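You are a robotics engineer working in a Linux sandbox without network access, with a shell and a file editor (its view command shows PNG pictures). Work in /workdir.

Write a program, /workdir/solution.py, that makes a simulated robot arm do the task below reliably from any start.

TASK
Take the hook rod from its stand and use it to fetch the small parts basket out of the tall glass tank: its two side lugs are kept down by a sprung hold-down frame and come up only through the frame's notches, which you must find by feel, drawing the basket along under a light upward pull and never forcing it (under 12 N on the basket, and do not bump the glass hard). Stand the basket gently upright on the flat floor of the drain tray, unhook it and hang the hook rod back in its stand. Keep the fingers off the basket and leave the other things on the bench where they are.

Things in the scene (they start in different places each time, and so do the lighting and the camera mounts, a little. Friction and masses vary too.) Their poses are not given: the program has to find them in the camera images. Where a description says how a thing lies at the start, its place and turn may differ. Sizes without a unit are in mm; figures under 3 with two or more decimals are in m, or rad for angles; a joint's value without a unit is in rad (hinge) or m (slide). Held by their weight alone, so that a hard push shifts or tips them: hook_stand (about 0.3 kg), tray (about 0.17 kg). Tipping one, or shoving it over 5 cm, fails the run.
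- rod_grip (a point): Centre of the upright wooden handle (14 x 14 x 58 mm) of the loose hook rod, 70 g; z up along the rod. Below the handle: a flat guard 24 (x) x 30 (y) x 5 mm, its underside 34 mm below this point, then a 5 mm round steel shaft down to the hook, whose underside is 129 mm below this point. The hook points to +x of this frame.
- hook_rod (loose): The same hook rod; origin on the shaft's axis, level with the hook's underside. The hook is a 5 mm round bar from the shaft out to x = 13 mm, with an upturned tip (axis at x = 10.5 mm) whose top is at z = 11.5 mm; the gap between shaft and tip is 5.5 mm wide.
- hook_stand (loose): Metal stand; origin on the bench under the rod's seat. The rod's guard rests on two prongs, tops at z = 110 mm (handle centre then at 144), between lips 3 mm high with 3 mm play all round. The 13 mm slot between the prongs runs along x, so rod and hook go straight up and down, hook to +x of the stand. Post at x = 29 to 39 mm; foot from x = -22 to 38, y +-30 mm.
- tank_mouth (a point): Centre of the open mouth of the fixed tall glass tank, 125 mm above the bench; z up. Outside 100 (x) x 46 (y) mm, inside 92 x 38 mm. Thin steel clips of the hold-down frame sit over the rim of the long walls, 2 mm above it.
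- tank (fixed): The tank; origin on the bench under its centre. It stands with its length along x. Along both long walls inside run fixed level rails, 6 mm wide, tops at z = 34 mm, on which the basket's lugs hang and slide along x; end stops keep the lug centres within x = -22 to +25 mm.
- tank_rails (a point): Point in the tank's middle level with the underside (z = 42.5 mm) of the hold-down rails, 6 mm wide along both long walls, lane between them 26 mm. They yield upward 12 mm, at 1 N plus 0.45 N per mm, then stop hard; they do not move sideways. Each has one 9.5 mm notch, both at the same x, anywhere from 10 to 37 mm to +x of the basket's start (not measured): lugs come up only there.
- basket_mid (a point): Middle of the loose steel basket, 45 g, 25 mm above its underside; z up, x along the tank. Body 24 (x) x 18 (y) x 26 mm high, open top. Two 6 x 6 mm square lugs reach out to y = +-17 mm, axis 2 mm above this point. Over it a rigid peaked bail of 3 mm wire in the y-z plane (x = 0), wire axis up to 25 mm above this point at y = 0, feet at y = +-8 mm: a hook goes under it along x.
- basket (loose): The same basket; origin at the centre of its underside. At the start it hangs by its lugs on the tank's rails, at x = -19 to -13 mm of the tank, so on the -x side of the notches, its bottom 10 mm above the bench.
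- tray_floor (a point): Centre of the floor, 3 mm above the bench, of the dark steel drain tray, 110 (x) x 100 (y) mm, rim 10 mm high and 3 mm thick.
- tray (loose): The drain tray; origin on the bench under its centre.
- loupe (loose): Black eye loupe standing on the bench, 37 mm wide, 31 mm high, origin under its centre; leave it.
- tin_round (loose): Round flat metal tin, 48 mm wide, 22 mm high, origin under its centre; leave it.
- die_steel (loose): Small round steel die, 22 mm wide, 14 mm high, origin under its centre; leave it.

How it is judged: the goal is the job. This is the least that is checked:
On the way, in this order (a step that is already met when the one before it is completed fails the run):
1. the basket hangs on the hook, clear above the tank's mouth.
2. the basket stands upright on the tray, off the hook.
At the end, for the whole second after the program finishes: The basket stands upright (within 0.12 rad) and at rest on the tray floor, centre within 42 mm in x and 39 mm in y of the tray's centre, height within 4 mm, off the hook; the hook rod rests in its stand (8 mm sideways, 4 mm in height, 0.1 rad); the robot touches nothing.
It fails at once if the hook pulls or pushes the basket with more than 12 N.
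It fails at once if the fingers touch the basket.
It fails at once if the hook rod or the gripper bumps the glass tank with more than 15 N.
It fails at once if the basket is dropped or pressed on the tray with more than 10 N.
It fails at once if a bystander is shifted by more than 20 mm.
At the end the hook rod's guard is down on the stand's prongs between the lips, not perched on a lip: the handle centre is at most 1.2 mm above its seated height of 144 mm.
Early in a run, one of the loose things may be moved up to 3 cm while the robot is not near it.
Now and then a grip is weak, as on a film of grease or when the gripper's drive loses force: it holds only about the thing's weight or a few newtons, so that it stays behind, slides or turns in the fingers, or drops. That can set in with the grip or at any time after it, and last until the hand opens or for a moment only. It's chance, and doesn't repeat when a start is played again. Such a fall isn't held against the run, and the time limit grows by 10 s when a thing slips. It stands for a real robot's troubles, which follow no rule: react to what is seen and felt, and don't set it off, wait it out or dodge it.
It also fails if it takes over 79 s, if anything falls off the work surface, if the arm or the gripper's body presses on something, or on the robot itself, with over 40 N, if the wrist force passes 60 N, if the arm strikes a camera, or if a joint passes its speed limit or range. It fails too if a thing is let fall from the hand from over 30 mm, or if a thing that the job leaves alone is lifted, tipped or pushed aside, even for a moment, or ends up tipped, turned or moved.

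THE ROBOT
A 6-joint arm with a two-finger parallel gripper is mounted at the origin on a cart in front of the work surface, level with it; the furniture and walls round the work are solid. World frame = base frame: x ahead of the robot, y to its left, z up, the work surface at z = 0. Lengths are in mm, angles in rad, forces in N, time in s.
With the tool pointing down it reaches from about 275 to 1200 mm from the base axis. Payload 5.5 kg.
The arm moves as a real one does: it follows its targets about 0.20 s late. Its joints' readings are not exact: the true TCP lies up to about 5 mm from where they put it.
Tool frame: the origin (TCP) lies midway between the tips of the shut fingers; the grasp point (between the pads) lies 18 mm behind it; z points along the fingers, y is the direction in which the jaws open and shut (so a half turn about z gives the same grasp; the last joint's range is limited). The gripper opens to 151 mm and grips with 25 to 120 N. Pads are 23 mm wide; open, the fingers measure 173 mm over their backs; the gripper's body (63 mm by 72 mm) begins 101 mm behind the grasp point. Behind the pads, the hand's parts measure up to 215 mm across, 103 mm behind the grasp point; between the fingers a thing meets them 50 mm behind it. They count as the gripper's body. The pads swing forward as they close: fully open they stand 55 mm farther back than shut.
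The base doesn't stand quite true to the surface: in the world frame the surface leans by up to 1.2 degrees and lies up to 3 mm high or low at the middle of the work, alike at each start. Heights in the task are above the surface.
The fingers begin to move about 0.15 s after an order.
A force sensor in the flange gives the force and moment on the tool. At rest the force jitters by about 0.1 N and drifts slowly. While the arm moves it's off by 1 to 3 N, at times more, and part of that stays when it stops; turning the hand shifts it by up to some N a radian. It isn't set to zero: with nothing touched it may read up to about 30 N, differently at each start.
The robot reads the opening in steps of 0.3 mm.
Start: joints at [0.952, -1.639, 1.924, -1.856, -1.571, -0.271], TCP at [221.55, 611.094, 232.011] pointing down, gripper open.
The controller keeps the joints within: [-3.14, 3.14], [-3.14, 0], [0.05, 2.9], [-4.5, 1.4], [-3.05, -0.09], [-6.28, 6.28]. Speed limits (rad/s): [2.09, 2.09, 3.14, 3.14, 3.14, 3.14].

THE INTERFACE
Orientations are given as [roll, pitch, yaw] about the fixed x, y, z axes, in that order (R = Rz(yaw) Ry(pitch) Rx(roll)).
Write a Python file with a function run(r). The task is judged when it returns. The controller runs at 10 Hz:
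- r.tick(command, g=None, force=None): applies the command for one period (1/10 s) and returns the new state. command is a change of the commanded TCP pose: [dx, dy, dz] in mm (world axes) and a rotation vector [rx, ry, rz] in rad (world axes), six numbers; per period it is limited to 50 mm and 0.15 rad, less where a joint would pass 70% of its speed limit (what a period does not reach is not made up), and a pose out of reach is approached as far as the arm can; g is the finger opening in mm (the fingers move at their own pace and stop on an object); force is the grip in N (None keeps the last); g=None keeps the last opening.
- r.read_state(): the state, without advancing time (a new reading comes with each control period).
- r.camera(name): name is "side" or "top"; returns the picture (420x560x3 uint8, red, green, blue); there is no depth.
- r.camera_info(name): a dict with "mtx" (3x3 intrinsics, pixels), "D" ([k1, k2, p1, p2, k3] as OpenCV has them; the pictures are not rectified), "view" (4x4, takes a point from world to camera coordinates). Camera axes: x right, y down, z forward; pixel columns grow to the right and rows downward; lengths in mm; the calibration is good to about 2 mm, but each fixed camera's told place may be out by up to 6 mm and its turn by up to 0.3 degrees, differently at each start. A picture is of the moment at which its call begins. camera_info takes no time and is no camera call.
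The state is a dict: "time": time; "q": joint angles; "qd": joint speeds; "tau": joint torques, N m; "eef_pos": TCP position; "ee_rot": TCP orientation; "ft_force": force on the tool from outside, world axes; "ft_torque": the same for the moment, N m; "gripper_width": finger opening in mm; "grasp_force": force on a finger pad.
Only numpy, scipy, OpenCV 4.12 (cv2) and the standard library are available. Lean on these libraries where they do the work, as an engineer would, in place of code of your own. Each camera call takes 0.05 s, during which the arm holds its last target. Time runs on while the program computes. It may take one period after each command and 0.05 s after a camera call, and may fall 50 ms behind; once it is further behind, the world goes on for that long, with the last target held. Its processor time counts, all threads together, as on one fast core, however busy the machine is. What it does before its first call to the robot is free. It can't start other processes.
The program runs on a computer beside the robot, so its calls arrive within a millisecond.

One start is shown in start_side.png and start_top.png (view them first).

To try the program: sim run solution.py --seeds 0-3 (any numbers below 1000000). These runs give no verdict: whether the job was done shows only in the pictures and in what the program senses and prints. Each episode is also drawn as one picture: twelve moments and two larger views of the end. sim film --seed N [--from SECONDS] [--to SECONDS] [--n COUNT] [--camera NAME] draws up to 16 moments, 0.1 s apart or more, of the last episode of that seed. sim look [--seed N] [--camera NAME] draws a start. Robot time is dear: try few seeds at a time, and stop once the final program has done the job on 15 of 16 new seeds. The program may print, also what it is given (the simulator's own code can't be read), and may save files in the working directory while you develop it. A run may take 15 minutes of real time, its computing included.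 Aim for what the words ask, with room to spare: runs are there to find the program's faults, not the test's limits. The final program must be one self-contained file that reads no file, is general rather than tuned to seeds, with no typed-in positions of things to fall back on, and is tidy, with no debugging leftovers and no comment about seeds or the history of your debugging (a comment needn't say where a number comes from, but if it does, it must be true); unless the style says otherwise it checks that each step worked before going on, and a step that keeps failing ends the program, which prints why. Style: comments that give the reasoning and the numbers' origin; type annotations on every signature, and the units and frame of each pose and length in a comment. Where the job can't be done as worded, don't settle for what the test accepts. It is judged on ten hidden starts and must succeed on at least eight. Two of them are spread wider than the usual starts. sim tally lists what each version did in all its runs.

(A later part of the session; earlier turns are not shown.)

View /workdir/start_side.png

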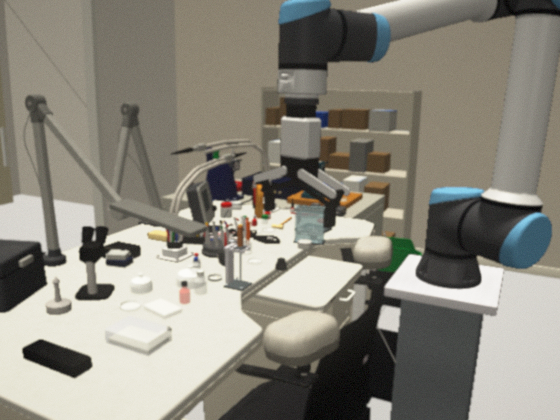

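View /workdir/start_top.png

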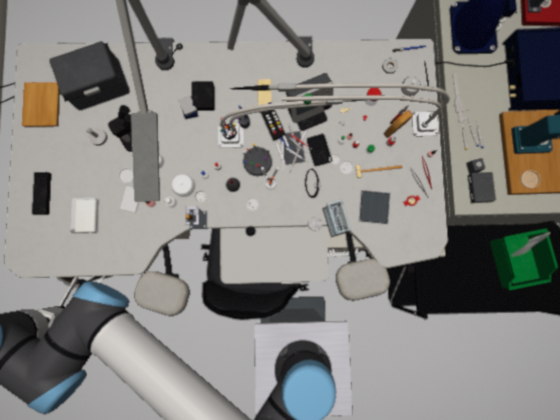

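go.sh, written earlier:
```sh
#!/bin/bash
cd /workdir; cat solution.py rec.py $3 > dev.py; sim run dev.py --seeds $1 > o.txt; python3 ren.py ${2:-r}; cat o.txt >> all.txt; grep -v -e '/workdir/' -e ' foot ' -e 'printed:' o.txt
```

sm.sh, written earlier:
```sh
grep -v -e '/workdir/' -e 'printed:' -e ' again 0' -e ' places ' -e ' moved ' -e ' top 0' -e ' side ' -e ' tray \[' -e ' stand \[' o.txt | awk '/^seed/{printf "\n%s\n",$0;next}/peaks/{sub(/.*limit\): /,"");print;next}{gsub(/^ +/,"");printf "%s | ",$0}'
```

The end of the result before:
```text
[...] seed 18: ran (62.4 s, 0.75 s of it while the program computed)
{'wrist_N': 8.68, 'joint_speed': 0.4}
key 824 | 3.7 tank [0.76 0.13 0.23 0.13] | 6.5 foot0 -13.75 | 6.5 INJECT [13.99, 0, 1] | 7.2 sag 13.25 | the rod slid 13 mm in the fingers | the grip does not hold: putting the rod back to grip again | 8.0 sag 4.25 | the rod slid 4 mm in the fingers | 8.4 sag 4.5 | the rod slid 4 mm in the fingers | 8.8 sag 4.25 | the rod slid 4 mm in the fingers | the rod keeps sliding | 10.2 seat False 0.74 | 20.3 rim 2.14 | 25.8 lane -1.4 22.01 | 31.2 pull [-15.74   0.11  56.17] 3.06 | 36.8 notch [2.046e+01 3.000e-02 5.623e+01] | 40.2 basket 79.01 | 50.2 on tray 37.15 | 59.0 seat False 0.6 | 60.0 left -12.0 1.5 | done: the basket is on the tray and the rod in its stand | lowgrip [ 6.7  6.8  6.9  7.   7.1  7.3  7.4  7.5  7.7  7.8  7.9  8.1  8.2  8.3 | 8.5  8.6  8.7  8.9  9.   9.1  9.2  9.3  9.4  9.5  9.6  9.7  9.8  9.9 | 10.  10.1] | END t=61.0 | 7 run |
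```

```bash
cd /workdir && wc solution.py && sed -n 1,420p solution.py
```

```bash
cd /workdir && sed -n 421,1100p solution.py; cat go.sh rec.py sm.sh
```

```text
 1119  7257 55694 solution.py
"""Fetch the parts basket from the glass tank with the hook rod and stand it on the tray.

The cameras give about 3 mm per pixel and their mounts are only roughly known, so things
are located by fitting drawn box models to the pictures, the cameras are corrected against
the robot's own finger pads, and what must be exact in the tank is found by touch.

Units: mm, rad, N, s. Positions are in the world frame unless a comment names another.
"""
from __future__ import annotations

from typing import Any, Callable, NamedTuple, Optional, Sequence

import cv2
import numpy as np
from scipy.ndimage import gaussian_filter1d
from scipy.signal import find_peaks
from scipy.spatial.transform import Rotation

cv2.setNumThreads(1)  # processor time counts over all threads, and the pictures are small

Array = np.ndarray
Pose = tuple[Array, Array]          # origin (mm) and 3x3 rotation, world frame
Window = tuple[int, int, int, int]  # left, top, right, bottom (pixels)
UP = np.array([0.0, 0.0, 1.0])


class Failed(Exception):
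    """The job cannot go on; the message says why."""


class Retry(Exception):
    """A step did not work out and may be tried again."""


class Slipped(Retry):
    """The grip on the rod does not hold and must be renewed."""


class Weakened(Retry):
    """The force on the pads has dropped, be it for good or for a moment."""


def turned(yaw: float) -> Array:
    """Rotation matrix for yaw (rad) about the vertical."""
    c, s = np.cos(yaw), np.sin(yaw)
    return np.array([[c, -s, 0.0], [s, c, 0.0], [0.0, 0.0, 1.0]])


class Place(NamedTuple):
    """The frame of an upright thing: origin (mm, world) and yaw (rad)."""
    origin: Array
    yaw: float

    def pose(self) -> Pose:
        return self.origin, turned(self.yaw)

    def point(self, x: float, y: float, z: float) -> Array:
        """World position of a point given in this frame (mm)."""
        return self.origin + turned(self.yaw) @ (x, y, z)

    def local(self, point: Array) -> Array:
        """Coordinates in this frame of a world point (mm)."""
        return (point - self.origin) @ turned(self.yaw)

    def shifted(self, x: float, y: float, z: float) -> Place:
        """The same frame moved along its own axes (mm)."""
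        return Place(self.point(x, y, z), self.yaw)


# ------------------------------------------------------------------ what things look like

class Shape:
    """Boxes (material, x0, x1, y0, y1, z0, z1), mm in the thing's own frame.

    Materials are painted in rising order. shades gives for each the rough brightness of
    its top and its sides and its blue tint, as log ratios to the bench seen from above.
    """

    def __init__(self, boxes: Sequence[tuple], shades: Sequence[tuple] = ()) -> None:
        self.material = np.array([b[0] for b in boxes])
        self.corners = np.array([[(x, y, z) for x in b[1:3] for y in b[3:5] for z in b[5:7]]
                                 for b in boxes], float)
        self.looks = np.zeros((256, 2), np.float32)  # by face label, see Camera.draw
        for m, (top, side, tint) in enumerate(shades):
            self.looks[1 + 6 * m:7 + 6 * m] = side, tint
            self.looks[6 + 6 * m, 0] = top


# Sizes are the task's; those it leaves out (plates, screws, fork) and the shades are
# estimates from camera pictures.
SEAT_Z = 15.0  # hook underside over the bench with the rod seated: 144 - 129
DARK, BRIGHT, WOOD = (-0.8, -0.9, 0.15), (0.1, -0.6, 0.1), (-0.3, -1.0, -1.0)
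STAND_SHADES = (DARK, BRIGHT, BRIGHT, BRIGHT, BRIGHT, DARK, WOOD)
STAND_BOXES = [
    (0, -22, 38, -30, 30, 0, 5),                                                          # foot
    *[(1, x - 2.5, x + 2.5, y - 2.5, y + 2.5, 5, 6) for x in (-16, 32) for y in (-24, 24)],  # screws
    (2, 29, 39, -16, 16, 5, 106),                                                         # post
    (4, -19, 39, -21, -6.5, 106, 111), (4, -19, 39, 6.5, 21, 106, 111),                   # prongs
    (4, 29, 39, -6.5, 6.5, 106, 111)]
SEATED_ROD_BOXES = [(3, -2, 2, -2, 2, SEAT_Z, 110), (5, -12, 12, -15, 15, 110, 115),      # shaft, guard
                    (6, -6, 6, -6, 6, 115, 173)]                                          # handle
EMPTY_STAND = Shape(STAND_BOXES, STAND_SHADES)
FULL_STAND = Shape(STAND_BOXES + SEATED_ROD_BOXES, STAND_SHADES)
TANK = Shape([(0, -54, 54, -27, 27, 0, 5), (1, -50, 50, -23, 23, 5, 125),                 # plate, glass
              (2, -41, 41, -18, 18, 45, 45), (3, -41, 41, -11, 11, 42, 42),               # frame, lane
              (4, -28, -4, -9, 9, 36, 36),                                                # basket
              (5, -50, 50, -23, -19, 120, 125), (5, -50, 50, 19, 23, 120, 125),           # rim
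              (5, -50, -46, -23, 23, 120, 125), (5, 46, 50, -23, 23, 120, 125)],
             [(-0.6, -0.6, 0.1), (-0.35, -0.35, 0.08), (-0.15, -0.15, 0.1), (-0.3, -0.3, 0.1),
              (-0.15, -0.15, 0.1), (0.05, -0.25, 0.08)])
TRAY = Shape([(0, -54.5, 54.5, -49.5, 49.5, 0, 10)], [DARK])
SHAFT_AND_GUARD = Shape([(0, -2, 2, -2, 2, 0, 95), (1, -12, 12, -15, 15, 95, 100)])
BASKET = Shape([(0, -12, 12, -9, 9, 0, 26)])


def pads(opening: float) -> Shape:
    """The two finger pads as they show in the pictures, tool frame, at this opening (mm)."""
    a = opening / 2
    return Shape([(0, -11, 11, a, a + 9, -40, -2), (0, -11, 11, -a - 9, -a, -40, -2)])


# ------------------------------------------------------------------ cameras

PICTURE = (560, 420)  # pixels
FINE = 4              # drawings are supersampled this much, to place edges within a pixel
BLUR = 0.75           # pixels; about the softness of the pictures
NOISE = 6.0           # grey levels; well over Camera.change between pictures of the same thing
FACES = np.array([[0, 1, 3, 2], [4, 5, 7, 6], [0, 1, 5, 4], [2, 3, 7, 6], [0, 2, 6, 4], [1, 3, 7, 5]])


def soften(fine: Array) -> Array:
    """Turn a supersampled drawing into what the camera would give."""
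    small = cv2.resize(fine, None, fx=1 / FINE, fy=1 / FINE, interpolation=cv2.INTER_AREA)
    return cv2.GaussianBlur(small, (0, 0), BLUR)


class Camera:
    """A fixed camera, and the fitting of models to its pictures."""

    def __init__(self, r: Any, name: str) -> None:
        info = r.camera_info(name)
        self.r, self.name = r, name
        self.K, self.D = np.array(info["mtx"], float), np.array(info["D"], float)
        view = np.array(info["view"], float)
        self.R = view[:3, :3]                    # rows: the camera's axes, world frame
        self.centre = -self.R.T @ view[:3, 3]    # mm, world frame
        self.first: Optional[Array] = None

    def grab(self, count: int = 1) -> Array:
        """Mean of some pictures, brought to the exposure of the first so that they compare."""
        image = np.mean([self.r.camera(self.name) for _ in range(count)], axis=0, dtype=np.float32)
        sample = image[::6, ::6].sum(2) + 1
        if self.first is None:
            self.first = sample
        return np.minimum(image * np.float32(np.median(self.first / sample)), 255)

    def project(self, points: Array) -> Array:
        """Pixels of world points (mm), for an array of any shape; the lenses bend only radially."""
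        local = (points - self.centre) @ self.R.T
        n = local[..., :2] / local[..., 2:]
        r2 = (n * n).sum(-1, keepdims=True)
        bend = 1 + r2 * (self.D[0] + r2 * (self.D[1] + r2 * self.D[4]))
        return n * bend * self.K.diagonal()[:2] + self.K[:2, 2]

    def at_height(self, pixel: Array, z: float) -> Array:
        """The world point at height z (mm) that shows at this pixel."""
        n = cv2.undistortPoints(np.array(pixel, float).reshape(1, 1, 2), self.K, self.D).ravel()
        ray = self.R.T @ np.append(n, 1.0)
        return self.centre + ray * (z - self.centre[2]) / ray[2]

    def sample(self, image: Array, points: Array) -> Array:
        """The picture's values at a grid of world points (mm)."""
        return cv2.remap(image, self.project(points).astype(np.float32), None, cv2.INTER_LINEAR)

    def facing(self, point: Array) -> Place:
        """A frame at this world point (mm) with x level and away from the camera."""
        away = point - self.centre
        return Place(point, float(np.arctan2(away[1], away[0])))

    def window(self, shape: Shape, pose: Pose, margin: int) -> Window:
        """The part of the picture that holds the shape, with a margin (pixels)."""
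        uv = self.project(shape.corners @ pose[1].T + pose[0]).reshape(-1, 2)
        lo = np.maximum(np.floor(uv.min(0)) - margin, 0)
        hi = np.minimum(np.ceil(uv.max(0)) + margin + 1, PICTURE)
        if (hi - lo < 4).any():
            raise Failed(f"a thing lies outside the {self.name} picture")
        return int(lo[0]), int(lo[1]), int(hi[0]), int(hi[1])

    def draw(self, shape: Shape, pose: Pose, win: Window) -> Array:
        """Supersampled drawing of face labels: 0 behind the shape, else 1 + 6 material + face."""
        uv = self.project(shape.corners @ pose[1].T + pose[0])
        sixteenths = np.round(((uv - win[:2] + 0.5) * FINE - 0.5) * 16).astype(np.int32)
        eye = pose[1].T @ (self.centre - pose[0])
        visible = np.stack([eye < shape.corners[:, 0], eye > shape.corners[:, 7]], -1).reshape(-1, 6)
        labels = np.zeros(((win[3] - win[1]) * FINE, (win[2] - win[0]) * FINE), np.uint8)
        far_first = -np.linalg.norm(shape.corners.mean(1) - eye, axis=1)
        for b in np.lexsort((far_first, shape.material)):
            for f in np.flatnonzero(visible[b]):
                label = int(1 + 6 * shape.material[b] + f)
                cv2.fillConvexPoly(labels, sixteenths[b, FACES[f]], label, cv2.LINE_8, 4)
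        return labels

    def cover(self, shape: Shape, pose: Pose, win: Window) -> Array:
        """The share of each pixel of the window that the shape covers."""
        return soften((self.draw(shape, pose, win) > 0).astype(np.float32))

    def change(self, before: Array, after: Array, shape: Shape, pose: Pose) -> float:
        """Mean difference in grey levels between two pictures where the shape would show."""
        win = self.window(shape, pose, 1)
        crop = np.s_[win[1]:win[3], win[0]:win[2]]
        difference = cv2.GaussianBlur(after[crop] - before[crop], (0, 0), 1.0)  # damps the noise
        return float(np.abs(difference)[self.cover(shape, pose, win) > 0.7].mean())

    def match(self, cue: Array, shape: Shape, origin: Array, yaws: Array, reach: int) -> tuple[float, Place]:
        """Best correlation of the shape's usual look with the cues, within reach (pixels) of origin."""
        cue = np.maximum(cue, np.float32([shape.looks[:, 0].min(), -9]))  # black neighbours must not dominate
        weight = np.float32([1, 2])                                       # tints are the fainter cue
        best = (-1.0, Place(origin, 0.0))
        for yaw in yaws:
            pose = (origin, turned(yaw))
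            win, wide = self.window(shape, pose, 3), self.window(shape, pose, 3 + reach)
            template = soften(shape.looks[self.draw(shape, pose, win)])
            scores = cv2.matchTemplate(cue[wide[1]:wide[3], wide[0]:wide[2]] * weight, template * weight,
                                       cv2.TM_CCOEFF_NORMED)
            _, score, _, corner = cv2.minMaxLoc(scores)
            if score > best[0]:
                pixel = self.project(origin) + corner + wide[:2] - win[:2]
                best = (score, Place(self.at_height(pixel, origin[2]), float(yaw)))
        return best

    def fit(self, image: Array, shape: Shape, pose_of: Callable[[Array], Pose], steps: Sequence[float],
            empty: Optional[Array] = None, rounds: int = 3) -> tuple[Array, float]:
        """Fit the parameters of pose_of, from zero, so that the drawn shape looks like the picture.

        Each face's colour is solved for, so the lighting does not matter. What lies behind the
        shape comes from the picture `empty`, or is guessed from the surroundings. steps are the
        finite differences, in the parameters' units. Also returns the share of contrast explained.
        """
        p = np.zeros(len(steps))
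        for left in reversed(range(rounds)):
            win = self.window(shape, pose_of(p), 6)
            crop = np.s_[win[1]:win[3], win[0]:win[2]]
            hole = (self.cover(shape, pose_of(p), win) > 0.03).astype(np.uint8)
            if left:  # early rounds leave room for the shape to move
                hole = cv2.dilate(hole, np.ones((3, 3), np.uint8))
            inside = hole > 0
            backdrop = (cv2.inpaint(image[crop].astype(np.uint8), hole, 2, cv2.INPAINT_TELEA)
                        if empty is None else empty[crop])
            seen, behind = image[crop][inside], backdrop[inside].astype(float)
            for _ in range(3):  # Gauss-Newton steps
                labels = self.draw(shape, pose_of(p), win)
                palette, residual, trust = fit_colours(labels, inside, seen, behind)
                slopes = []
                for d in np.diag(steps):
                    a, b = (soften(palette[self.draw(shape, pose_of(q), win)])[inside] for q in (p + d, p - d))
                    slopes.append(((a - b)[:, :3] + (a - b)[:, 3:] * behind).ravel() / 2)
                weighted = np.array(slopes) * np.repeat(trust, 3)
                move = np.linalg.solve(weighted @ np.transpose(slopes) + np.eye(len(p)), weighted @ residual.ravel())
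                p += np.clip(1.3 * move, -3, 3) * steps  # overstep: the colours absorb part of each error
        return p, float(1 - (residual ** 2).sum() / max(((seen - behind) ** 2).sum(), 1.0))


def fit_colours(labels: Array, inside: Array, seen: Array, behind: Array) -> tuple[Array, Array, Array]:
    """Robust face colours: (palette of red, green, blue, backdrop share; residuals; pixel weights)."""
    faces = np.flatnonzero(np.bincount(labels.ravel())[1:]) + 1
    cover = np.stack([soften((labels == k).astype(np.float32))[inside] for k in faces], 1)
    own = seen - (1 - cover.sum(1))[:, None] * behind
    mean = cover.T @ seen / cover.sum(0).clip(1e-6)[:, None]  # a weak prior, for slivers of faces
    trust = np.ones(len(seen))
    for _ in range(3):
        weighted = cover.T * trust
        colours = np.linalg.solve(weighted @ cover + 0.05 * np.eye(len(faces)), weighted @ own + 0.05 * mean)
        residual = own - cover @ colours
        error = np.sqrt((residual ** 2).mean(1))
        trust = 1 / (1 + (error / max(2.5 * np.median(error), 4)) ** 2)  # Cauchy weights
    palette = np.zeros((256, 4), np.float32)
    palette[faces, :3], palette[0, 3] = colours, 1
    return palette, residual, trust


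# ------------------------------------------------------------------ finding things from above

CELL = 5  # mm; grid over the part of the bench in front of the robot (world x, y)
AREA_X, AREA_Y = np.arange(320, 820, CELL), np.arange(-600, 560, CELL)
Guess = tuple[float, Array, Array]  # score, origin (mm, world), yaws to try (rad)


def cues(image: Array) -> Array:
    """Brightness and blue-over-red tint as log ratios to the bench, which fills the picture's middle."""
    log = np.log(cv2.GaussianBlur(image, (0, 0), 0.5) + 8)
    both = np.dstack([log.mean(2), log[..., 2] - log[..., 0]])
    w, h = PICTURE
    return both - np.median(both[h // 4:h * 2 // 3:2, w // 4:w * 3 // 4:2], axis=(0, 1))


def plan_view(top: Camera, picture: Array, z: float) -> Array:
    """The picture laid out on the search grid at height z (mm)."""
    return top.sample(picture, np.stack(np.meshgrid(AREA_X, AREA_Y, [z], indexing="ij"), -1)[:, :, 0])


def peaks(score: Array, count: int) -> list[tuple[int, int]]:
    """The best cells of the search grid, at least 50 mm apart."""
    score, found = score.copy(), []
    for _ in range(count):
        j, i = cv2.minMaxLoc(score)[3]
        found.append((i, j))
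        cv2.circle(score, (j, i), 50 // CELL, -9.0, -1)
    return found


def oblongs(plan: Array, length: float, width: float, count: int) -> list[Guess]:
    """Where a rectangle of this size (mm) stands out most from a ring round it."""
    a, b = np.meshgrid(*[np.arange(-17, 18) * CELL] * 2, indexing="ij")
    yaws, scores = np.radians(np.arange(-90, 90, 10)), []
    for yaw in yaws:
        c, s = np.cos(yaw), np.sin(yaw)
        beyond = np.maximum(abs(a * c + b * s) - length / 2, abs(b * c - a * s) - width / 2)
        core, ring = beyond < -3, (beyond > 4) & (beyond < 15)
        scores.append(cv2.filter2D(plan, -1, core / core.sum() - ring / ring.sum()))
    best, turn = np.max(scores, 0), yaws[np.argmax(scores, 0)]
    return [(float(best[i, j]), np.array([AREA_X[i], AREA_Y[j], 0.0]), turn[i, j] + np.array([-0.1, 0, 0.1]))
            for i, j in peaks(best, count)]


def refine(top: Camera, image: Array, shape: Shape, rough: Place) -> Place:
    """The place on the bench, to a fraction of a pixel."""
    def place(p: Array) -> Place:
        return Place(rough.point(p[0], p[1], 0), rough.yaw + float(p[2]))
    return place(top.fit(image, shape, lambda p: place(p).pose(), (1, 1, 0.03))[0])


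def find(top: Camera, image: Array, name: str) -> Place:
    """Search the bench for the "stand" (rod in it), the "tank" or the "tray".

    Steel and glass are bluer than the bench in any light. The tank looks alike from both
    ends; its +x is taken to be the end away from the robot.
    """
    cue = cues(image)
    light, tint = cue[..., 0], cue[..., 1]
    blue = np.clip(tint / 0.05, 0, 1) * (tint < 0.45)  # the arm's caps are bluer still
    if name == "tray":
        shape = TRAY
        guesses = oblongs(plan_view(top, blue * np.clip((-light - 0.3) / 0.2, 0, 1), 8), 110, 100, 2)
    elif name == "tank":
        shape = TANK
        guesses = oblongs(plan_view(top, blue * np.clip((light + 0.8) / 0.25, 0, 1), 70), 112, 56, 4)
    else:  # a spot of wood amid steel
        shape = FULL_STAND
        spot = cv2.GaussianBlur(np.clip(-tint - 0.2, 0, 0.6), (0, 0), 1.2) * cv2.GaussianBlur(blue, (0, 0), 5)
        guesses = [(1.0, np.array([AREA_X[i], AREA_Y[j], 0.0]), np.radians(np.arange(-180, 180, 18)))
                   for i, j in peaks(plan_view(top, spot, 165), 3)]
    matches = [top.match(cue, shape, origin, yaws, 6) for _, origin, yaws in guesses]
    scores = [guess[0] * match[0] for guess, match in zip(guesses, matches)]
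    note(name, np.array(scores))
    if max(scores) < 0.2:
        raise Failed(f"the {name} is not to be seen")
    return refine(top, image, shape, matches[int(np.argmax(scores))][1])


def find_again(top: Camera, image: Array, shape: Shape, last: Place) -> Optional[Place]:
    """Find a loose thing within 50 mm (15 pixels) of where it was, since it may have been moved 30 mm."""
    score, rough = top.match(cues(image), shape, last.origin, last.yaw + np.array([-0.3, -0.15, 0, 0.15, 0.3]), 15)
    note("again", score)
    return refine(top, image, shape, rough) if score > 0.5 else None


# ------------------------------------------------------------------ watching the rod from the side

def side_strip(side: Camera, image: Array, base: Array, nearer: float, across: Array, heights: Array,
               lean: Array = np.eye(3)) -> Array:
    """The picture on an upright grid (rows: heights, columns: leftward; mm from base) that faces
    the camera and lies `nearer` mm in front of base. lean rotates the grid about base."""
    row = np.array([(-nearer, a, 0.0) for a in across]) @ turned(side.facing(base).yaw).T
    return side.sample(image, base + (row + heights[:, None, None] * UP) @ lean.T)


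def handle_foot(side: Camera, image: Array, tcp: Array, yaw: float, tilt: float, aside: float) -> Optional[float]:
    """Height (mm) over the TCP at which the wooden handle meets the guard, or None if it is hidden.

    It is measured from the edge between the gripper's grey body and its black base in the same
    picture, which cancels the errors of camera and arm. In the pictures that edge is 171 mm
    over the TCP and the body's face 21 mm off the axis. yaw and tilt (rad) are the hand's; the
    rod is upright and lies `aside` (mm) along its own y from the TCP.
    """
    face = 21 / max(abs(np.sin(side.facing(tcp).yaw - yaw)), 0.5)
    heights = np.arange(158, 205, 0.25)
    lean = Rotation.from_rotvec(tilt * turned(yaw)[:, 0]).as_matrix()
    body = side_strip(side, image, tcp, face, np.arange(-6.0, 7), heights, lean).mean(1)
    rise = gaussian_filter1d(body.mean(1), 8, order=1)[heights < 184]
    if rise.max() < 1:
        return None
    base = Place(tcp, yaw).point(0, aside, heights[np.argmax(rise)] - 171)
    grey = np.median(body[heights > 190], axis=0)  # a white balance, so that only wood is red over blue

    # The near pad may hide the handle, but not the bare wood under the fingertips.
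    heights = np.arange(8, -62, -0.25)
    colour = side_strip(side, image, base, 7, np.arange(-4.0, 5), heights).mean(1) / grey
    wood = np.maximum(colour[:, 0] - colour[:, 2], 0)  # blue things behind must not make an edge
    fall = -32 * gaussian_filter1d(wood, 6, order=1)  # per 8 mm, the width of a blurred edge
    for k in find_peaks(fall, height=0.12)[0]:        # the first: other wood may show below the guard
        if heights[k] < 1 and wood[k:k + 24].min() < 0.55 * wood[:k][-24:].max():
            return float(heights[k])
    return None


def shaft_line(side: Camera, image: Array, empty: Array, hook: Array) -> Optional[tuple[float, float]]:
    """How the rod lies across the camera's line of sight, or None if it is not to be seen.

    Returns how far (mm) its lower end is to the left of the world point hook, and how much
    (rad) it leans to the left. empty is a picture without the rod there.
    """
    # Roughly: the thin line along which the two pictures differ most.
    across, heights = np.arange(-45, 45.1, 0.5), np.arange(4.0, 90)
    strip = np.minimum(side_strip(side, np.abs(image - empty).sum(2), hook, 0, across, heights), 60)
    ridge = gaussian_filter1d(strip, 3, axis=1) - gaussian_filter1d(strip, 12, axis=1)
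    leans = np.arange(-0.3, 0.301, 0.01)
    lines = np.array([np.mean([np.interp(across + lean * h, across, row) for h, row in zip(heights, ridge)], 0)
                      for lean in leans])
    i, j = np.unravel_index(np.argmax(lines), lines.shape)
    frame = side.facing(hook)
```

```text

    def pose_of(p: Array) -> Pose:  # shift (mm), lean about the shaft's middle (rad), height (mm)
        lean = Rotation.from_euler("x", -(leans[i] + p[1])).as_matrix()
        return frame.point(0, across[j] + p[0] - 50 * p[1], p[2]), turned(frame.yaw) @ lean

    p, explained = side.fit(image, SHAFT_AND_GUARD, pose_of, (1, 0.02, 1), empty)
    note("askew", explained, across[j] + p[0] - 50 * p[1], leans[i] + p[1])
    return (float(across[j] + p[0] - 50 * p[1]), float(leans[i] + p[1])) if explained > 0.4 else None


# ------------------------------------------------------------------ the arm

DT = 0.1       # s, control period
ACCEL = 700.0  # mm/s2; mild, so that the hanging basket hardly swings
SPIN = 1.4     # rad/s, just under the controller's 0.15 rad per period
LEVER = 0.45   # m, about from the force sensor to the hook
GRIP = 80.0    # N
OPEN = 40.0    # mm; 13 mm clear on each side of the handle


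class Arm:
    """Motion and touch. The hand's attitude is a yaw, that of the axis along which the jaws
    shut, and a tilt (rad) from pointing down about that same axis."""

    def __init__(self, r: Any) -> None:
        self.r = r
        self.state = r.read_state()
        self.target = self.at()                                    # commanded TCP, mm
        self.rot = Rotation.from_euler("xyz", self.state["ee_rot"])  # commanded attitude
        self.yaw, self.tilt = float(self.state["ee_rot"][2]) - np.pi / 2, 0.0
        self.bias = self.wrench()
        self.watch_grip = False

    def at(self) -> Array:
        """The TCP as the joints give it (mm)."""
        return np.array(self.state["eef_pos"], float)

    def wrench(self) -> Array:
        return np.concatenate([self.state["ft_force"], self.state["ft_torque"]])

    def force(self) -> Array:
        """Force on the hook (N, world axes) since zero().

        The level parts come from the moment, which over this lever is ten times less noisy.
        """
        w = self.wrench() - self.bias
        return np.array([-w[4] / LEVER, w[3] / LEVER, w[2]])

    def grip_is_weak(self) -> bool:
        return bool(self.state["grasp_force"] < 0.6 * GRIP)

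    def step(self, target: Array, opening: Optional[float] = None) -> None:
        """One period towards this TCP target (mm) at the present yaw and tilt."""
        rot = (Rotation.from_euler("xz", (self.tilt, self.yaw))
               * Rotation.from_euler("xz", (np.pi, np.pi / 2)))
        self.state = self.r.tick([*(target - self.target), *(rot * self.rot.inv()).as_rotvec()], opening, GRIP)
        self.target, self.rot = target, rot
        if self.watch_grip and self.grip_is_weak():
            raise Weakened("the fingers lost their force")

    def wait(self, ticks: int, opening: Optional[float] = None) -> None:
        for _ in range(ticks):
            self.step(self.target, opening)

    def zero(self, settle: int = 3) -> None:
        """Let the arm catch up, then take what the sensor reads as no load."""
        self.wait(settle)
        samples = []
        for _ in range(3):
            self.wait(1)
            samples.append(self.wrench())
        self.bias = np.mean(samples, 0)

    def move(self, goal: Array, yaw: Optional[float] = None, tilt: Optional[float] = None,
             speed: float = 300.0, guarded: bool = False) -> None:
        """Send the TCP along a line to goal (mm) at up to speed (mm/s); it arrives 0.3 s after.

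        A guarded move stops at forces well over the sensor's errors in motion.
        """
        start = np.array([*self.target, self.yaw, self.tilt])
        way = np.array([*goal, self.yaw if yaw is None else yaw, self.tilt if tilt is None else tilt]) - start
        distance, angle = np.linalg.norm(way[:3]), np.linalg.norm(way[3:])
        cruise = max(distance / speed, angle / SPIN, np.sqrt(distance / ACCEL), DT)
        ramp = max(distance / cruise / ACCEL, angle / cruise / 4.0, DT)
        # A box smoothed by a box is a trapezoid of speed.
        pace = np.convolve(np.ones(int(np.ceil(cruise / DT))), np.ones(int(np.ceil(ramp / DT))))
        for share in np.cumsum(pace) / pace.sum():
            now = start + way * share
            self.yaw, self.tilt = float(now[3]), float(now[4])
            self.step(now[:3])
            if guarded and (abs(self.force()) > (2.5, 2.5, 5.0)).any():
                self.step(self.at() - 2 * way[:3] / distance)
                raise Retry("the rod ran into something")

    def probe(self, direction: Array, reach: float, speed: float, limit: float) -> Optional[Array]:
        """Creep along a unit direction for reach (mm) at speed (mm/s) until a force of limit (N)
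        resists. Returns the TCP (mm) at that moment and backs off 1 mm, or None if nothing did."""
        start = self.target
        for s in np.append(np.arange(speed * DT, reach, speed * DT), [reach] * 3):
            self.step(start + direction * s)
            if -self.force() @ direction > limit:
                hit = self.at()
                self.step(hit - direction)
                return hit
        return None


# ------------------------------------------------------------------ the job

# Heights of the hook's underside over the bench (mm).
TRAVEL_Z = 165.0  # 38 mm over the tank's clips: room for the rod to slide in the fingers
CARRY_Z = 190.0   # the basket, hanging HANG below, clears the clips by 22 mm
RIM_Z = 125.0
PASS_Z = 40.5     # over the basket's body (36) with the hook's tip still under the bail (up to 44)
PULL_Z = 56.5     # the lugs meet the frame at about 53.5; 3 mm more pulls with about 2.8 N
HANG = 41.0       # from the hook's underside down to the hanging basket's, measured by touch

HOLD = 112.0      # TCP over the hook's underside: 12 mm of wood shows under the fingertips
BAIL_X = 5.0      # middle of the hook's gap, rod frame
ENTRY_X = 9.0     # shaft, tank frame: the hook's tip (13 out) is 7 mm short of the nearest bail
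HOOKED_X = -17.0  # shaft, tank frame: 2 mm past meeting the farthest bail (-19 + 4)
LAST_X = 37.0     # shaft, tank frame: the lugs, trailing by up to 11 mm, are at the end stop
LANE_PLAY = 21.0  # the 26 mm lane less the 5 mm shaft


class Job:
    """The steps of the task, and what is known about the scene.

    The jaws shut along the rod's x, so the hand's yaw is the rod's, the pads centre the rod
    in that direction, and the drag of the basket bears square on them.
    """

    def __init__(self, r: Any) -> None:
        self.arm = Arm(r)
        self.top, self.side = Camera(r, "top"), Camera(r, "side")
        self.hook = -HOLD * UP     # from the TCP to the hook's origin, mm, upright rod's axes
        self.foot_over_hook = 0.0  # mm, as handle_foot reads it; set at the first grip
        self.seated_foot: Optional[float] = None  # its reading (mm) before that grip, fingers open
        self.slides = 0            # seen since the fingers last shut
        self.may_be_askew = False  # the rod has moved in the fingers
        self.rim_felt = False
        self.hooked = False
        self.stand, self.tank, self.tray, self.backdrop = self.survey()

    # ---- finding things

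    def correct(self, camera: Camera, image: Array, empty: Array) -> bool:
        """Shift the camera's picture so that the finger pads show where the joints put them.

        In the pictures the pads of a tilted hand lag towards the wrist, by about 2.5 mm per rad.
        """
        rot = self.arm.rot.as_matrix()
        tcp = self.arm.at() - 2.5 * abs(self.arm.tilt) * rot[:, 2]
        shape = pads(self.arm.state["gripper_width"])
        fits = []
        # Mount and joints together may be out by 18 mm, more than one fit pulls in.
        for start in ((0, 0), (-7, -7), (-7, 7), (7, -7), (7, 7)):
            p, explained = camera.fit(image, shape, lambda q: (tcp + (q + start) @ camera.R[:2], rot), (1, 1), empty)
            fits.append((explained, p + start))
        explained, shift = max(fits, key=lambda fit: fit[0])
        note(camera.name, explained, shift)
        if explained < 0.6 or np.linalg.norm(shift) > 22:
            return False
        camera.K[:2, 2] += camera.project(tcp + shift @ camera.R[:2]) - camera.project(tcp)
        return True

    def survey(self) -> tuple[Place, Place, Place, Array]:
        """Correct both cameras near the stand, and end above the rod.

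        Returns the stand, the tank, the tray and a side picture with the hand out of the way.
        """
        arm, top, side = self.arm, self.top, self.side
        bare = top.grab()
        stand = find(top, bare, "stand")
        arm.wait(1, OPEN)
        # Each try shows the black pads against another background: (x, y) from the stand for the
        # top camera, and the height for the side one, with the fingertips over the handle's 173.
        for x, y, hover in ((20, 70, 195), (50, 50, 188), (0, 95, 205)):
            # Tilted, the hand hides neither its pads from above nor the stand from either camera.
            arm.move(stand.origin + (x, y, 300), 0.0, -0.8)
            arm.wait(4)
            above, backdrop = top.grab(), side.grab(3)
            if not self.correct(top, above, bare):
                continue
            stand = find_again(top, above, FULL_STAND, stand) or find(top, above, "stand")
            arm.move(stand.point(0, 0, hover), stand.yaw, 0.0)
            tank, tray = find(top, bare, "tank"), find(top, bare, "tray")
            arm.wait(3)
            beside = side.grab(2)
            unmoved = side.change(backdrop, beside, EMPTY_STAND, stand.pose()) < NOISE
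            if unmoved and self.correct(side, beside, backdrop):
                break
        else:
            raise Failed("the cameras do not show the finger pads, or the stand keeps moving")

        # The side view gives the bench's height there, and a second opinion across its line of sight.
        frame = side.facing(stand.origin)
        (across, up), explained = side.fit(
            backdrop, FULL_STAND, lambda p: (frame.point(0, p[0], p[1]), turned(stand.yaw)), (1, 1), rounds=4)
        note("stand side", across, up, explained)
        if explained < 0.7 or abs(across) > 5 or abs(up) > 10:
            across, up = 0.0, 0.0  # a poor fit is worse than none: the grip allows 10 mm in height
        origin = top.at_height(top.project(stand.point(0, 0, 110)), 110 + up) - 110 * UP
        stand = Place(origin + turned(frame.yaw)[:, 1] * across / 2, stand.yaw)
        note("places", *stand, *tank, *tray)
        return stand, tank.shifted(0, 0, up), tray, backdrop

    # ---- the rod as a tool

    def hook_at(self, tcp: Optional[Array] = None) -> Array:
        """World position (mm) of the hook's origin with the TCP here, or where it is now."""
        return (self.arm.at() if tcp is None else tcp) + turned(self.arm.yaw) @ self.hook

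    def go(self, point: Array, yaw: Optional[float] = None, speed: float = 300.0, guarded: bool = False) -> None:
        """Bring the hook's origin to a world point (mm) at up to speed (mm/s)."""
        yaw = self.arm.yaw if yaw is None else yaw
        self.arm.move(point - turned(yaw) @ self.hook, yaw, speed=speed, guarded=guarded)

    def go_to_height(self, place: Place, z: float, speed: float = 150.0) -> None:
        """Bring the hook straight up or down to z (mm) over this place's origin."""
        self.go(np.append(self.hook_at(self.arm.target)[:2], place.origin[2] + z), speed=speed)

    def lower_to(self, point: Array, speed: float) -> None:
        """Go down to a point (mm) just over a support, and keep to it if the rod slides on the way."""
        arm = self.arm
        for _ in range(3):
            arm.watch_grip = not arm.grip_is_weak()
            try:
                self.go(point, speed=speed)
                arrived = True
            except Weakened:
                arrived = False
            arm.watch_grip = False
            arm.wait(2)
            if not self.follow_slip() and arrived:
                return
        print("the rod keeps sliding")

    def foot(self) -> Optional[float]:
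        """Height (mm) over the TCP at which the handle's foot is seen, or None if it is hidden."""
        tcp = self.arm.at()
        return handle_foot(self.side, self.side.grab(2), tcp, self.arm.yaw, self.arm.tilt, self.hook[1])

    def slide(self) -> float:
        """How far (mm) the rod is seen below where it is thought to be; 0 if it is hidden."""
        if not self.holds_rod():
            raise Failed("the rod fell out of the fingers")
        foot = self.foot()
        note("sag", None if foot is None else self.hook[2] + self.foot_over_hook - foot)
        return 0.0 if foot is None else float(self.hook[2] + self.foot_over_hook - foot)

    def follow_slip(self, least: float = 4.0) -> bool:
        """Look at the rod, and take into account a slide of least (mm) down or 4 mm up, which is
        twice the gauge's scatter. Returns whether there was one."""
        slid = self.slide()
        if -4 < slid < least:
            return False
        print(f"the rod slid {slid:.0f} mm in the fingers")
        self.hook = self.hook - slid * UP
        self.may_be_askew = True
        self.slides += 1
        return True

    def grip_is_poor(self) -> bool:
        """Whether the grip is weak, has given way twice, or has only 25 mm of the handle left."""
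        return self.arm.grip_is_weak() or self.slides > 1 or 158 + self.hook[2] < 25

    def check_grip(self, least: float = 4.0) -> bool:
        """As follow_slip, for steps that need a good grip."""
        slid = self.follow_slip(least)
        if slid and self.grip_is_poor():
            raise Slipped("the grip does not hold")
        return slid

    def holds_rod(self) -> bool:
        """The 14 mm handle reads 11 mm under full grip."""
        return bool(8 < self.arm.state["gripper_width"] < 17)

    def open_hand(self, opening: float = OPEN) -> None:
        self.arm.watch_grip = False
        self.arm.wait(5, opening)

    def shut_hand(self) -> None:
        self.arm.wait(7, 0.0)
        if not self.holds_rod():
            raise Failed("the fingers shut but the rod is not between them")
        self.slides = 0

    def straighten_rod(self, over: Array) -> None:
        """Measure at this world point (mm) how the rod has turned and shifted between the pads, and
        make up for it. Both show only to a camera that looks along the jaws."""
        arm = self.arm
        self.go(over, self.side.facing(over).yaw)
        arm.wait(4)
        point = self.hook_at()
        line = shaft_line(self.side, self.side.grab(3), self.backdrop, point)
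        if line is not None:  # else go on as it is: each approach ahead is guarded by touch
            left, lean = line
            self.hook = Rotation.from_euler("x", lean).apply(self.hook + (0, left, 0))
            arm.move(point - turned(arm.yaw) @ self.hook, tilt=arm.tilt + lean)
        self.may_be_askew = False

    # ---- the rod and its stand

    def take_rod(self) -> None:
        """Grip the rod and draw it up out of the stand; if the grip is weak, put it back and grip anew."""
< truncated lines 307-406 >
... return
            print("the rod sits on a lip: seating it again")
            self.shut_hand()
            self.hook = (3 - HOLD) * UP
            self.go_to_height(self.stand, SEAT_Z + 7)
        raise Failed("the rod does not stay in its seat")

    def withdraw(self) -> None:
        """Lift the open hand 50 mm clear of the handle."""
        self.arm.move(self.stand.point(0, 0, 225))
        self.arm.wait(3)

    # ---- in the tank

    def in_tank(self, tcp: Optional[Array] = None) -> Array:
        """The hook's origin in the tank's frame (mm) with the TCP here, or where it is now."""
        return self.tank.local(self.hook_at(tcp))

    def feel_rim(self) -> None:
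        """Take the tank's height from a touch on the rim of its +x wall."""
        # The hook, 15 mm long, lies across that 4 mm wall with 5 mm to spare either way.
        self.go(self.tank.point(53, 0, TRAVEL_Z), self.tank.yaw - np.pi)
        self.arm.wait(2)
        self.check_grip(2.2)  # a slide overlooked now would go into the tank's height
        self.go(self.tank.point(53, 0, RIM_Z + 9), speed=60)
        self.arm.zero(2)
        hit = self.arm.probe(-UP, 16, 4, 1.5)  # arm and rod yield only 1 mm per 8 N, hence so slowly
        if hit is None:
            self.check_grip()
            raise Retry("the tank's rim was not felt")
        note("rim", self.in_tank(hit)[2] - RIM_Z)
        self.tank = self.tank.shifted(0, 0, self.in_tank(hit)[2] - RIM_Z + 0.3)  # 0.3: yield at the touch
        self.rim_felt = True
        self.go_to_height(self.tank, RIM_Z + 6)

    def enter_tank(self) -> None:
        """Lower the hook into the lane, on the +x side of the basket.

        The hook is turned to the tank's -x: behind the basket there is hardly room to lower it.
        """
        if self.rim_felt:
            self.go(self.tank.point(ENTRY_X, 0, TRAVEL_Z), self.tank.yaw - np.pi)
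            self.arm.zero(1)
            self.check_grip()
        else:
            self.feel_rim()
            self.go(self.tank.point(ENTRY_X, 0, RIM_Z + 6))
        self.go(self.tank.point(ENTRY_X, 0, PASS_Z + 12), speed=90, guarded=True)
        self.go(self.tank.point(ENTRY_X, 0, PASS_Z), speed=20, guarded=True)

    def feel_lane(self) -> None:
        """Take the lane's middle from a touch on each hold-down rail."""
        arm = self.arm
        arm.zero(2)
        across, edges = turned(self.tank.yaw)[:, 1], []
        for way, reach in ((1, 18), (-1, 8)):
            hit = arm.probe(way * across, reach, 8, 0.3)
            if hit is None:  # a weak grip lets the rod turn before it pushes that hard
                self.may_be_askew = True
                raise Slipped("the rod gives way against the rail")
            edges.append(self.in_tank(hit)[1])
            if way == 1:
                self.go(self.tank.point(ENTRY_X, edges[0] - LANE_PLAY + 3, PASS_Z), speed=40)
        note("lane", np.mean(edges), edges[0] - edges[1])
        if abs(edges[0] - edges[1] - LANE_PLAY) > 3:
            self.may_be_askew = True
            raise Slipped("the lane feels the wrong width, so the rod has turned")
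        self.tank = self.tank.shifted(0, float(np.mean(edges)), 0)

    def hook_bail(self) -> None:
        """Slide the hook under the bail until the shaft has met it, wherever the basket hangs."""
        self.go(self.tank.point(ENTRY_X, 0, PASS_Z))
        self.arm.wait(2)
        if self.check_grip():
            self.go_to_height(self.tank, PASS_Z)
        if self.arm.probe(-turned(self.tank.yaw)[:, 0], ENTRY_X - HOOKED_X, 12, 1.0) is not None:
            raise Retry("the hook is blocked on its way under the bail")
        self.hooked = True
        self.go(self.tank.point(HOOKED_X + 1.5, 0, PASS_Z))  # the bail is now mid-gap

    def pull(self) -> Optional[float]:
        """Lift the lugs against the frame. Returns the pull (N), or None if nothing holds back."""
        arm = self.arm
        arm.zero(1)
        for z in (PULL_Z, PULL_Z + 2, PULL_Z + 4, PULL_Z + 6):
            if arm.probe(UP, z - self.in_tank(arm.target)[2], 12, 4.0) is not None:
                arm.wait(2)
            pulls = []
            for _ in range(3):
                arm.wait(1)
                pulls.append(-arm.force()[2])
            note("pull", self.in_tank(), np.mean(pulls))
            if np.mean(pulls) > 2.2:
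                if self.in_tank()[2] < PULL_Z - 4:  # the tip is 6.5 mm higher than the gap
                    self.hooked = False
                    raise Retry("the bail rests on the hook's tip")
                return float(np.mean(pulls))
        if self.follow_slip():
            raise Slipped("the grip does not bear the pull")
        return None

    def draw_to_notch(self, pull: float, end: float) -> bool:
        """Draw the basket towards tank x = end (mm) until the frame snaps down past the lugs.

        The pull (N) then falls to the basket's weight, 0.45 N; the line is drawn half way.
        """
        arm = self.arm
        start, y, z = self.in_tank(arm.target)
        slack_at = None
        for x in np.linspace(start, end, int(abs(end - start) / (7 * DT)) + 2)[1:]:  # 7 mm/s
            arm.step(self.tank.point(x, y, z) - turned(arm.yaw) @ self.hook)
            force = arm.force()
            if np.hypot(force[0], force[1]) > 2.5 or -force[2] > 7:
                break
            if -force[2] > (pull + 0.45) / 2:
                slack_at = None
            elif slack_at is None:
                slack_at = arm.at()
            else:  # twice running is no noise
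                arm.step(slack_at)
                arm.wait(1)
                note("notch", self.in_tank())
                if self.follow_slip():  # that would slacken the pull too
                    raise Slipped("the grip does not bear the pull")
                return True
        arm.step(arm.at())
        return False

    def free_basket(self) -> None:
        """Bring the lugs up through the notches."""
        arm = self.arm
        pull, end = self.pull(), LAST_X
        for _ in range(5):
            if pull is None or self.draw_to_notch(pull, end):
                held = arm.target
                # Under the frame, 12 mm more would take over 6 N; through the notches, nothing.
                if arm.probe(UP, 12, 12, 3.5) is None:
                    if self.follow_slip():
                        raise Slipped("the grip does not bear the basket")
                    return
                arm.move(held)
                arm.wait(3)
                pull = max(-arm.force()[2], 2.2)
            else:
                end = HOOKED_X if end == LAST_X else LAST_X
        raise Retry("the notches were not found")

    def lift_basket(self) -> None:
        """Raise the basket clear of the tank and see that it came along."""
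        x, y, _ = self.in_tank(self.arm.target)
        self.arm.watch_grip = False  # from here on the way to a support is onward
        self.go(self.tank.point(x, y, CARRY_Z), speed=90, guarded=True)
        self.arm.wait(3)
        if self.follow_slip():
            self.go_to_height(self.tank, CARRY_Z)
            self.arm.wait(3)
        hanging = Place(self.hook_at(), self.arm.yaw).shifted(BAIL_X, 0, -HANG)
        change = self.side.change(self.backdrop, self.side.grab(2), BASKET, hanging.pose())
        note("basket", change)
        if change < NOISE:
            self.hooked = False
            raise Retry("the hook came up empty")

    def regrip_in_tank(self, sunk: bool) -> None:
        """Stand the rod in the basket or on the tank's floor, where the walls keep it up, and take
        it afresh. sunk: it has slid down there already."""
        arm = self.arm
        floor = 10.0 if self.hooked else 4.0  # about where the hook comes to rest
        if not sunk:
            self.go_to_height(self.tank, PASS_Z, 40)
            # Beyond x = 12 the guard would land on the frame's clips; the shaft pushes the basket back.
            self.go(self.tank.point(min(self.in_tank(arm.target)[0], 12), 0, PASS_Z), speed=20)
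            arm.zero(2)
            # A weak grip lets the rod slide back up unfelt; it rests on the floor all the same.
            arm.probe(-UP, PASS_Z - floor + 2, 6, 1.5)
        self.open_hand(22.0)
        # The guard may lie as high as the clips (top at 132), so the fingertips go no lower.
        x, y, z = self.tank.local(arm.target)
        arm.move(self.tank.point(x, y, min(z, 136.0)), speed=60, guarded=True)
        arm.zero(0)
        self.shut_hand()
        self.hook = np.array([0, self.hook[1], floor - min(z, 136.0)])
        self.may_be_askew = True
        self.go_to_height(self.tank, PASS_Z - 4, 40)  # the handle's foot is in view again
        arm.wait(3)
        self.hook = self.hook - self.slide() * UP
        self.go_to_height(self.tank, PASS_Z)

    def recover(self, trouble: Retry) -> None:
        """After a failed step, get a good grip if need be and go to where the step can begin again."""
        arm = self.arm
        arm.watch_grip = False
        arm.wait(3)  # for the arm to stop
        self.follow_slip()
        regrip = isinstance(trouble, Slipped) or self.grip_is_poor()
        x, y, z = self.in_tank()
        deep = abs(x) < 46 and abs(y) < 19 and z < PULL_Z + 20
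        if deep and regrip and (self.hooked or z < 27):  # at 30 the guard is level with the rim
            self.regrip_in_tank(sunk=z < 27)
            regrip = False
        elif deep or self.hooked:
            self.go_to_height(self.tank, PASS_Z, 30)
        if self.hooked:
            return
        if deep:  # back away from the bail
            self.go(self.tank.point(ENTRY_X, 0, PASS_Z), speed=30)
        if not isinstance(trouble, (Slipped, Weakened)):  # the tank's height may be what is wrong
            self.rim_felt = False
        elif deep and not regrip:
            return
        self.go_to_height(self.tank, TRAVEL_Z)
        if regrip:  # the stand sets the rod upright as well
            self.hang_rod()
            self.take_rod()

    def fetch_basket(self) -> None:
        """From the rod over its stand to the basket hanging over the tank."""
        for _ in range(4):
            try:
                self.arm.watch_grip = True
                if not self.hooked:
                    if self.in_tank()[2] > RIM_Z:
                        self.enter_tank()
                    self.feel_lane()
                    self.hook_bail()
                self.free_basket()
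                self.lift_basket()
                return
            except Retry as trouble:
                print(f"{trouble}: trying again")
                self.recover(trouble)
        raise Failed("the basket does not come out of the tank")

    # ---- on the tray

    def look_down(self) -> Array:
        """A top picture with the hand just beyond the tray, where it hides neither tray nor stand."""
        self.go(self.top.facing(self.tray.origin).point(70, 0, CARRY_Z), speed=220)
        self.arm.wait(2)
        return self.top.grab()

    def set_basket_down(self) -> None:
        """Stand the basket in the middle of the tray and take the hook out of its bail."""
        arm = self.arm
        # The bench's height is known at the stand and the tank; its slope is carried on to the tray.
        line = self.tank.origin - self.stand.origin
        onward = np.clip((self.tray.origin - self.tank.origin)[:2] @ line[:2] / (line[:2] @ line[:2]), -1, 1)
        self.tray = Place(np.append(self.tray.origin[:2], self.tank.origin[2] + onward * line[2]), self.tray.yaw)

        # Either may have been moved since the survey; one that is hidden now keeps its last place.
        before = self.look_down()
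        self.tray = find_again(self.top, before, TRAY, self.tray) or self.tray
        stand = find_again(self.top, before, EMPTY_STAND, self.stand) or self.stand
        note("stand moved", stand.origin - self.stand.origin, stand.yaw - self.stand.yaw, *self.tray)
        if np.linalg.norm(stand.origin - self.stand.origin) > 2:  # else the place of the grip is more exact
            self.stand = stand

        spot = Place(self.tray.point(0, 0, 3), arm.yaw)  # the basket's underside, with the rod's axes
        # The tip clears the bail 6.5 mm below where the basket lands, and the hook meets the
        # basket's rim 15 mm below: aim between the two, and lower if the basket comes up again.
        for drop in (11.0, 14.0, 17.0):
            self.lower_to(spot.point(-BAIL_X, 0, HANG + 30), 150)
            self.lower_to(spot.point(-BAIL_X, 0, HANG + 6), 50)
            arm.zero(0)
            if arm.probe(-UP, 6 + drop, 10, 2.0) is not None:  # on the rim
                arm.move(arm.target + 3 * UP)
            if self.follow_slip():
                self.go_to_height(spot, HANG - drop, 20)
            arm.move(arm.target - 15 * turned(arm.yaw)[:, 0], speed=15)  # the tip is then 5 mm past the wire
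            arm.wait(2)
            self.go_to_height(spot, 70, 60)  # the bail's top is at 52
            change = self.top.change(before, self.look_down(), BASKET, spot.pose())
            note("on tray", change)
            if change > 2 * NOISE:
                return
#!/bin/bash
cd /workdir; cat solution.py rec.py $3 > dev.py; sim run dev.py --seeds $1 > o.txt; python3 ren.py ${2:-r}; cat o.txt >> all.txt; grep -v -e '/workdir/' -e ' foot ' -e 'printed:' o.txt

import pickle as _pk, time as _tm, os as _os
FR={}
class Rec:
    def __init__(s,r): s.r=r;s.log=[];s.shots=[];s.info={c:r.camera_info(c) for c in('top','side')}
    def t(s): return s.r.read_state()['time']
    def tick(s,c,g=None,f=None):
        st=s.r.tick(c,g,f);s.log.append(dict(st,cmd=np.array(c)));return st
    def read_state(s): return s.r.read_state()
    def camera_info(s,n): return s.r.camera_info(n)
    def camera(s,n):
        st=s.r.read_state();im=s.r.camera(n);s.shots.append((n,st,im));return im
_run=run
def run(r):
    global REC
    REC=Rec(r)
    try:_run(REC)
    finally:
        j=FR.pop('job',None)
        if j is not None and hasattr(j,'tank'): FR.update(tk=j.tank.origin,ty=j.tank.yaw,H=np.array([0,0,112.]))
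        g=np.array([[s['time'],s['grasp_force'],s['gripper_width']] for s in REC.log]);k=(g[:,1]<60)&(g[:,2]<15);print('lowgrip',np.round(g[k,0],1)[:30])
        print('END t=%.1f'%REC.log[-1]['time'])
        f='/workdir/d/cap_%d_%d.pkl'%(_tm.time()*1000,_os.getpid());print(f)
        _pk.dump(dict(log=REC.log,shots=REC.shots,info=REC.info,fr=FR),open(f,'wb'))
def note(*a): print('%.1f'%REC.t(),*[np.round(x,2) if not isinstance(x,(str,bool)) and x is not None else x for x in a])
_oi=Job.__init__
def _ni(s,r):
    FR['job']=s;_oi(s,r)
Job.__init__=_ni
grep -v -e '/workdir/' -e 'printed:' -e ' again 0' -e ' places ' -e ' moved ' -e ' top 0' -e ' side ' -e ' tray \[' -e ' stand \[' o.txt | awk '/^seed/{printf "\n%s\n",$0;next}/peaks/{sub(/.*limit\): /,"");print;next}{gsub(/^ +/,"");printf "%s | ",$0}'
```

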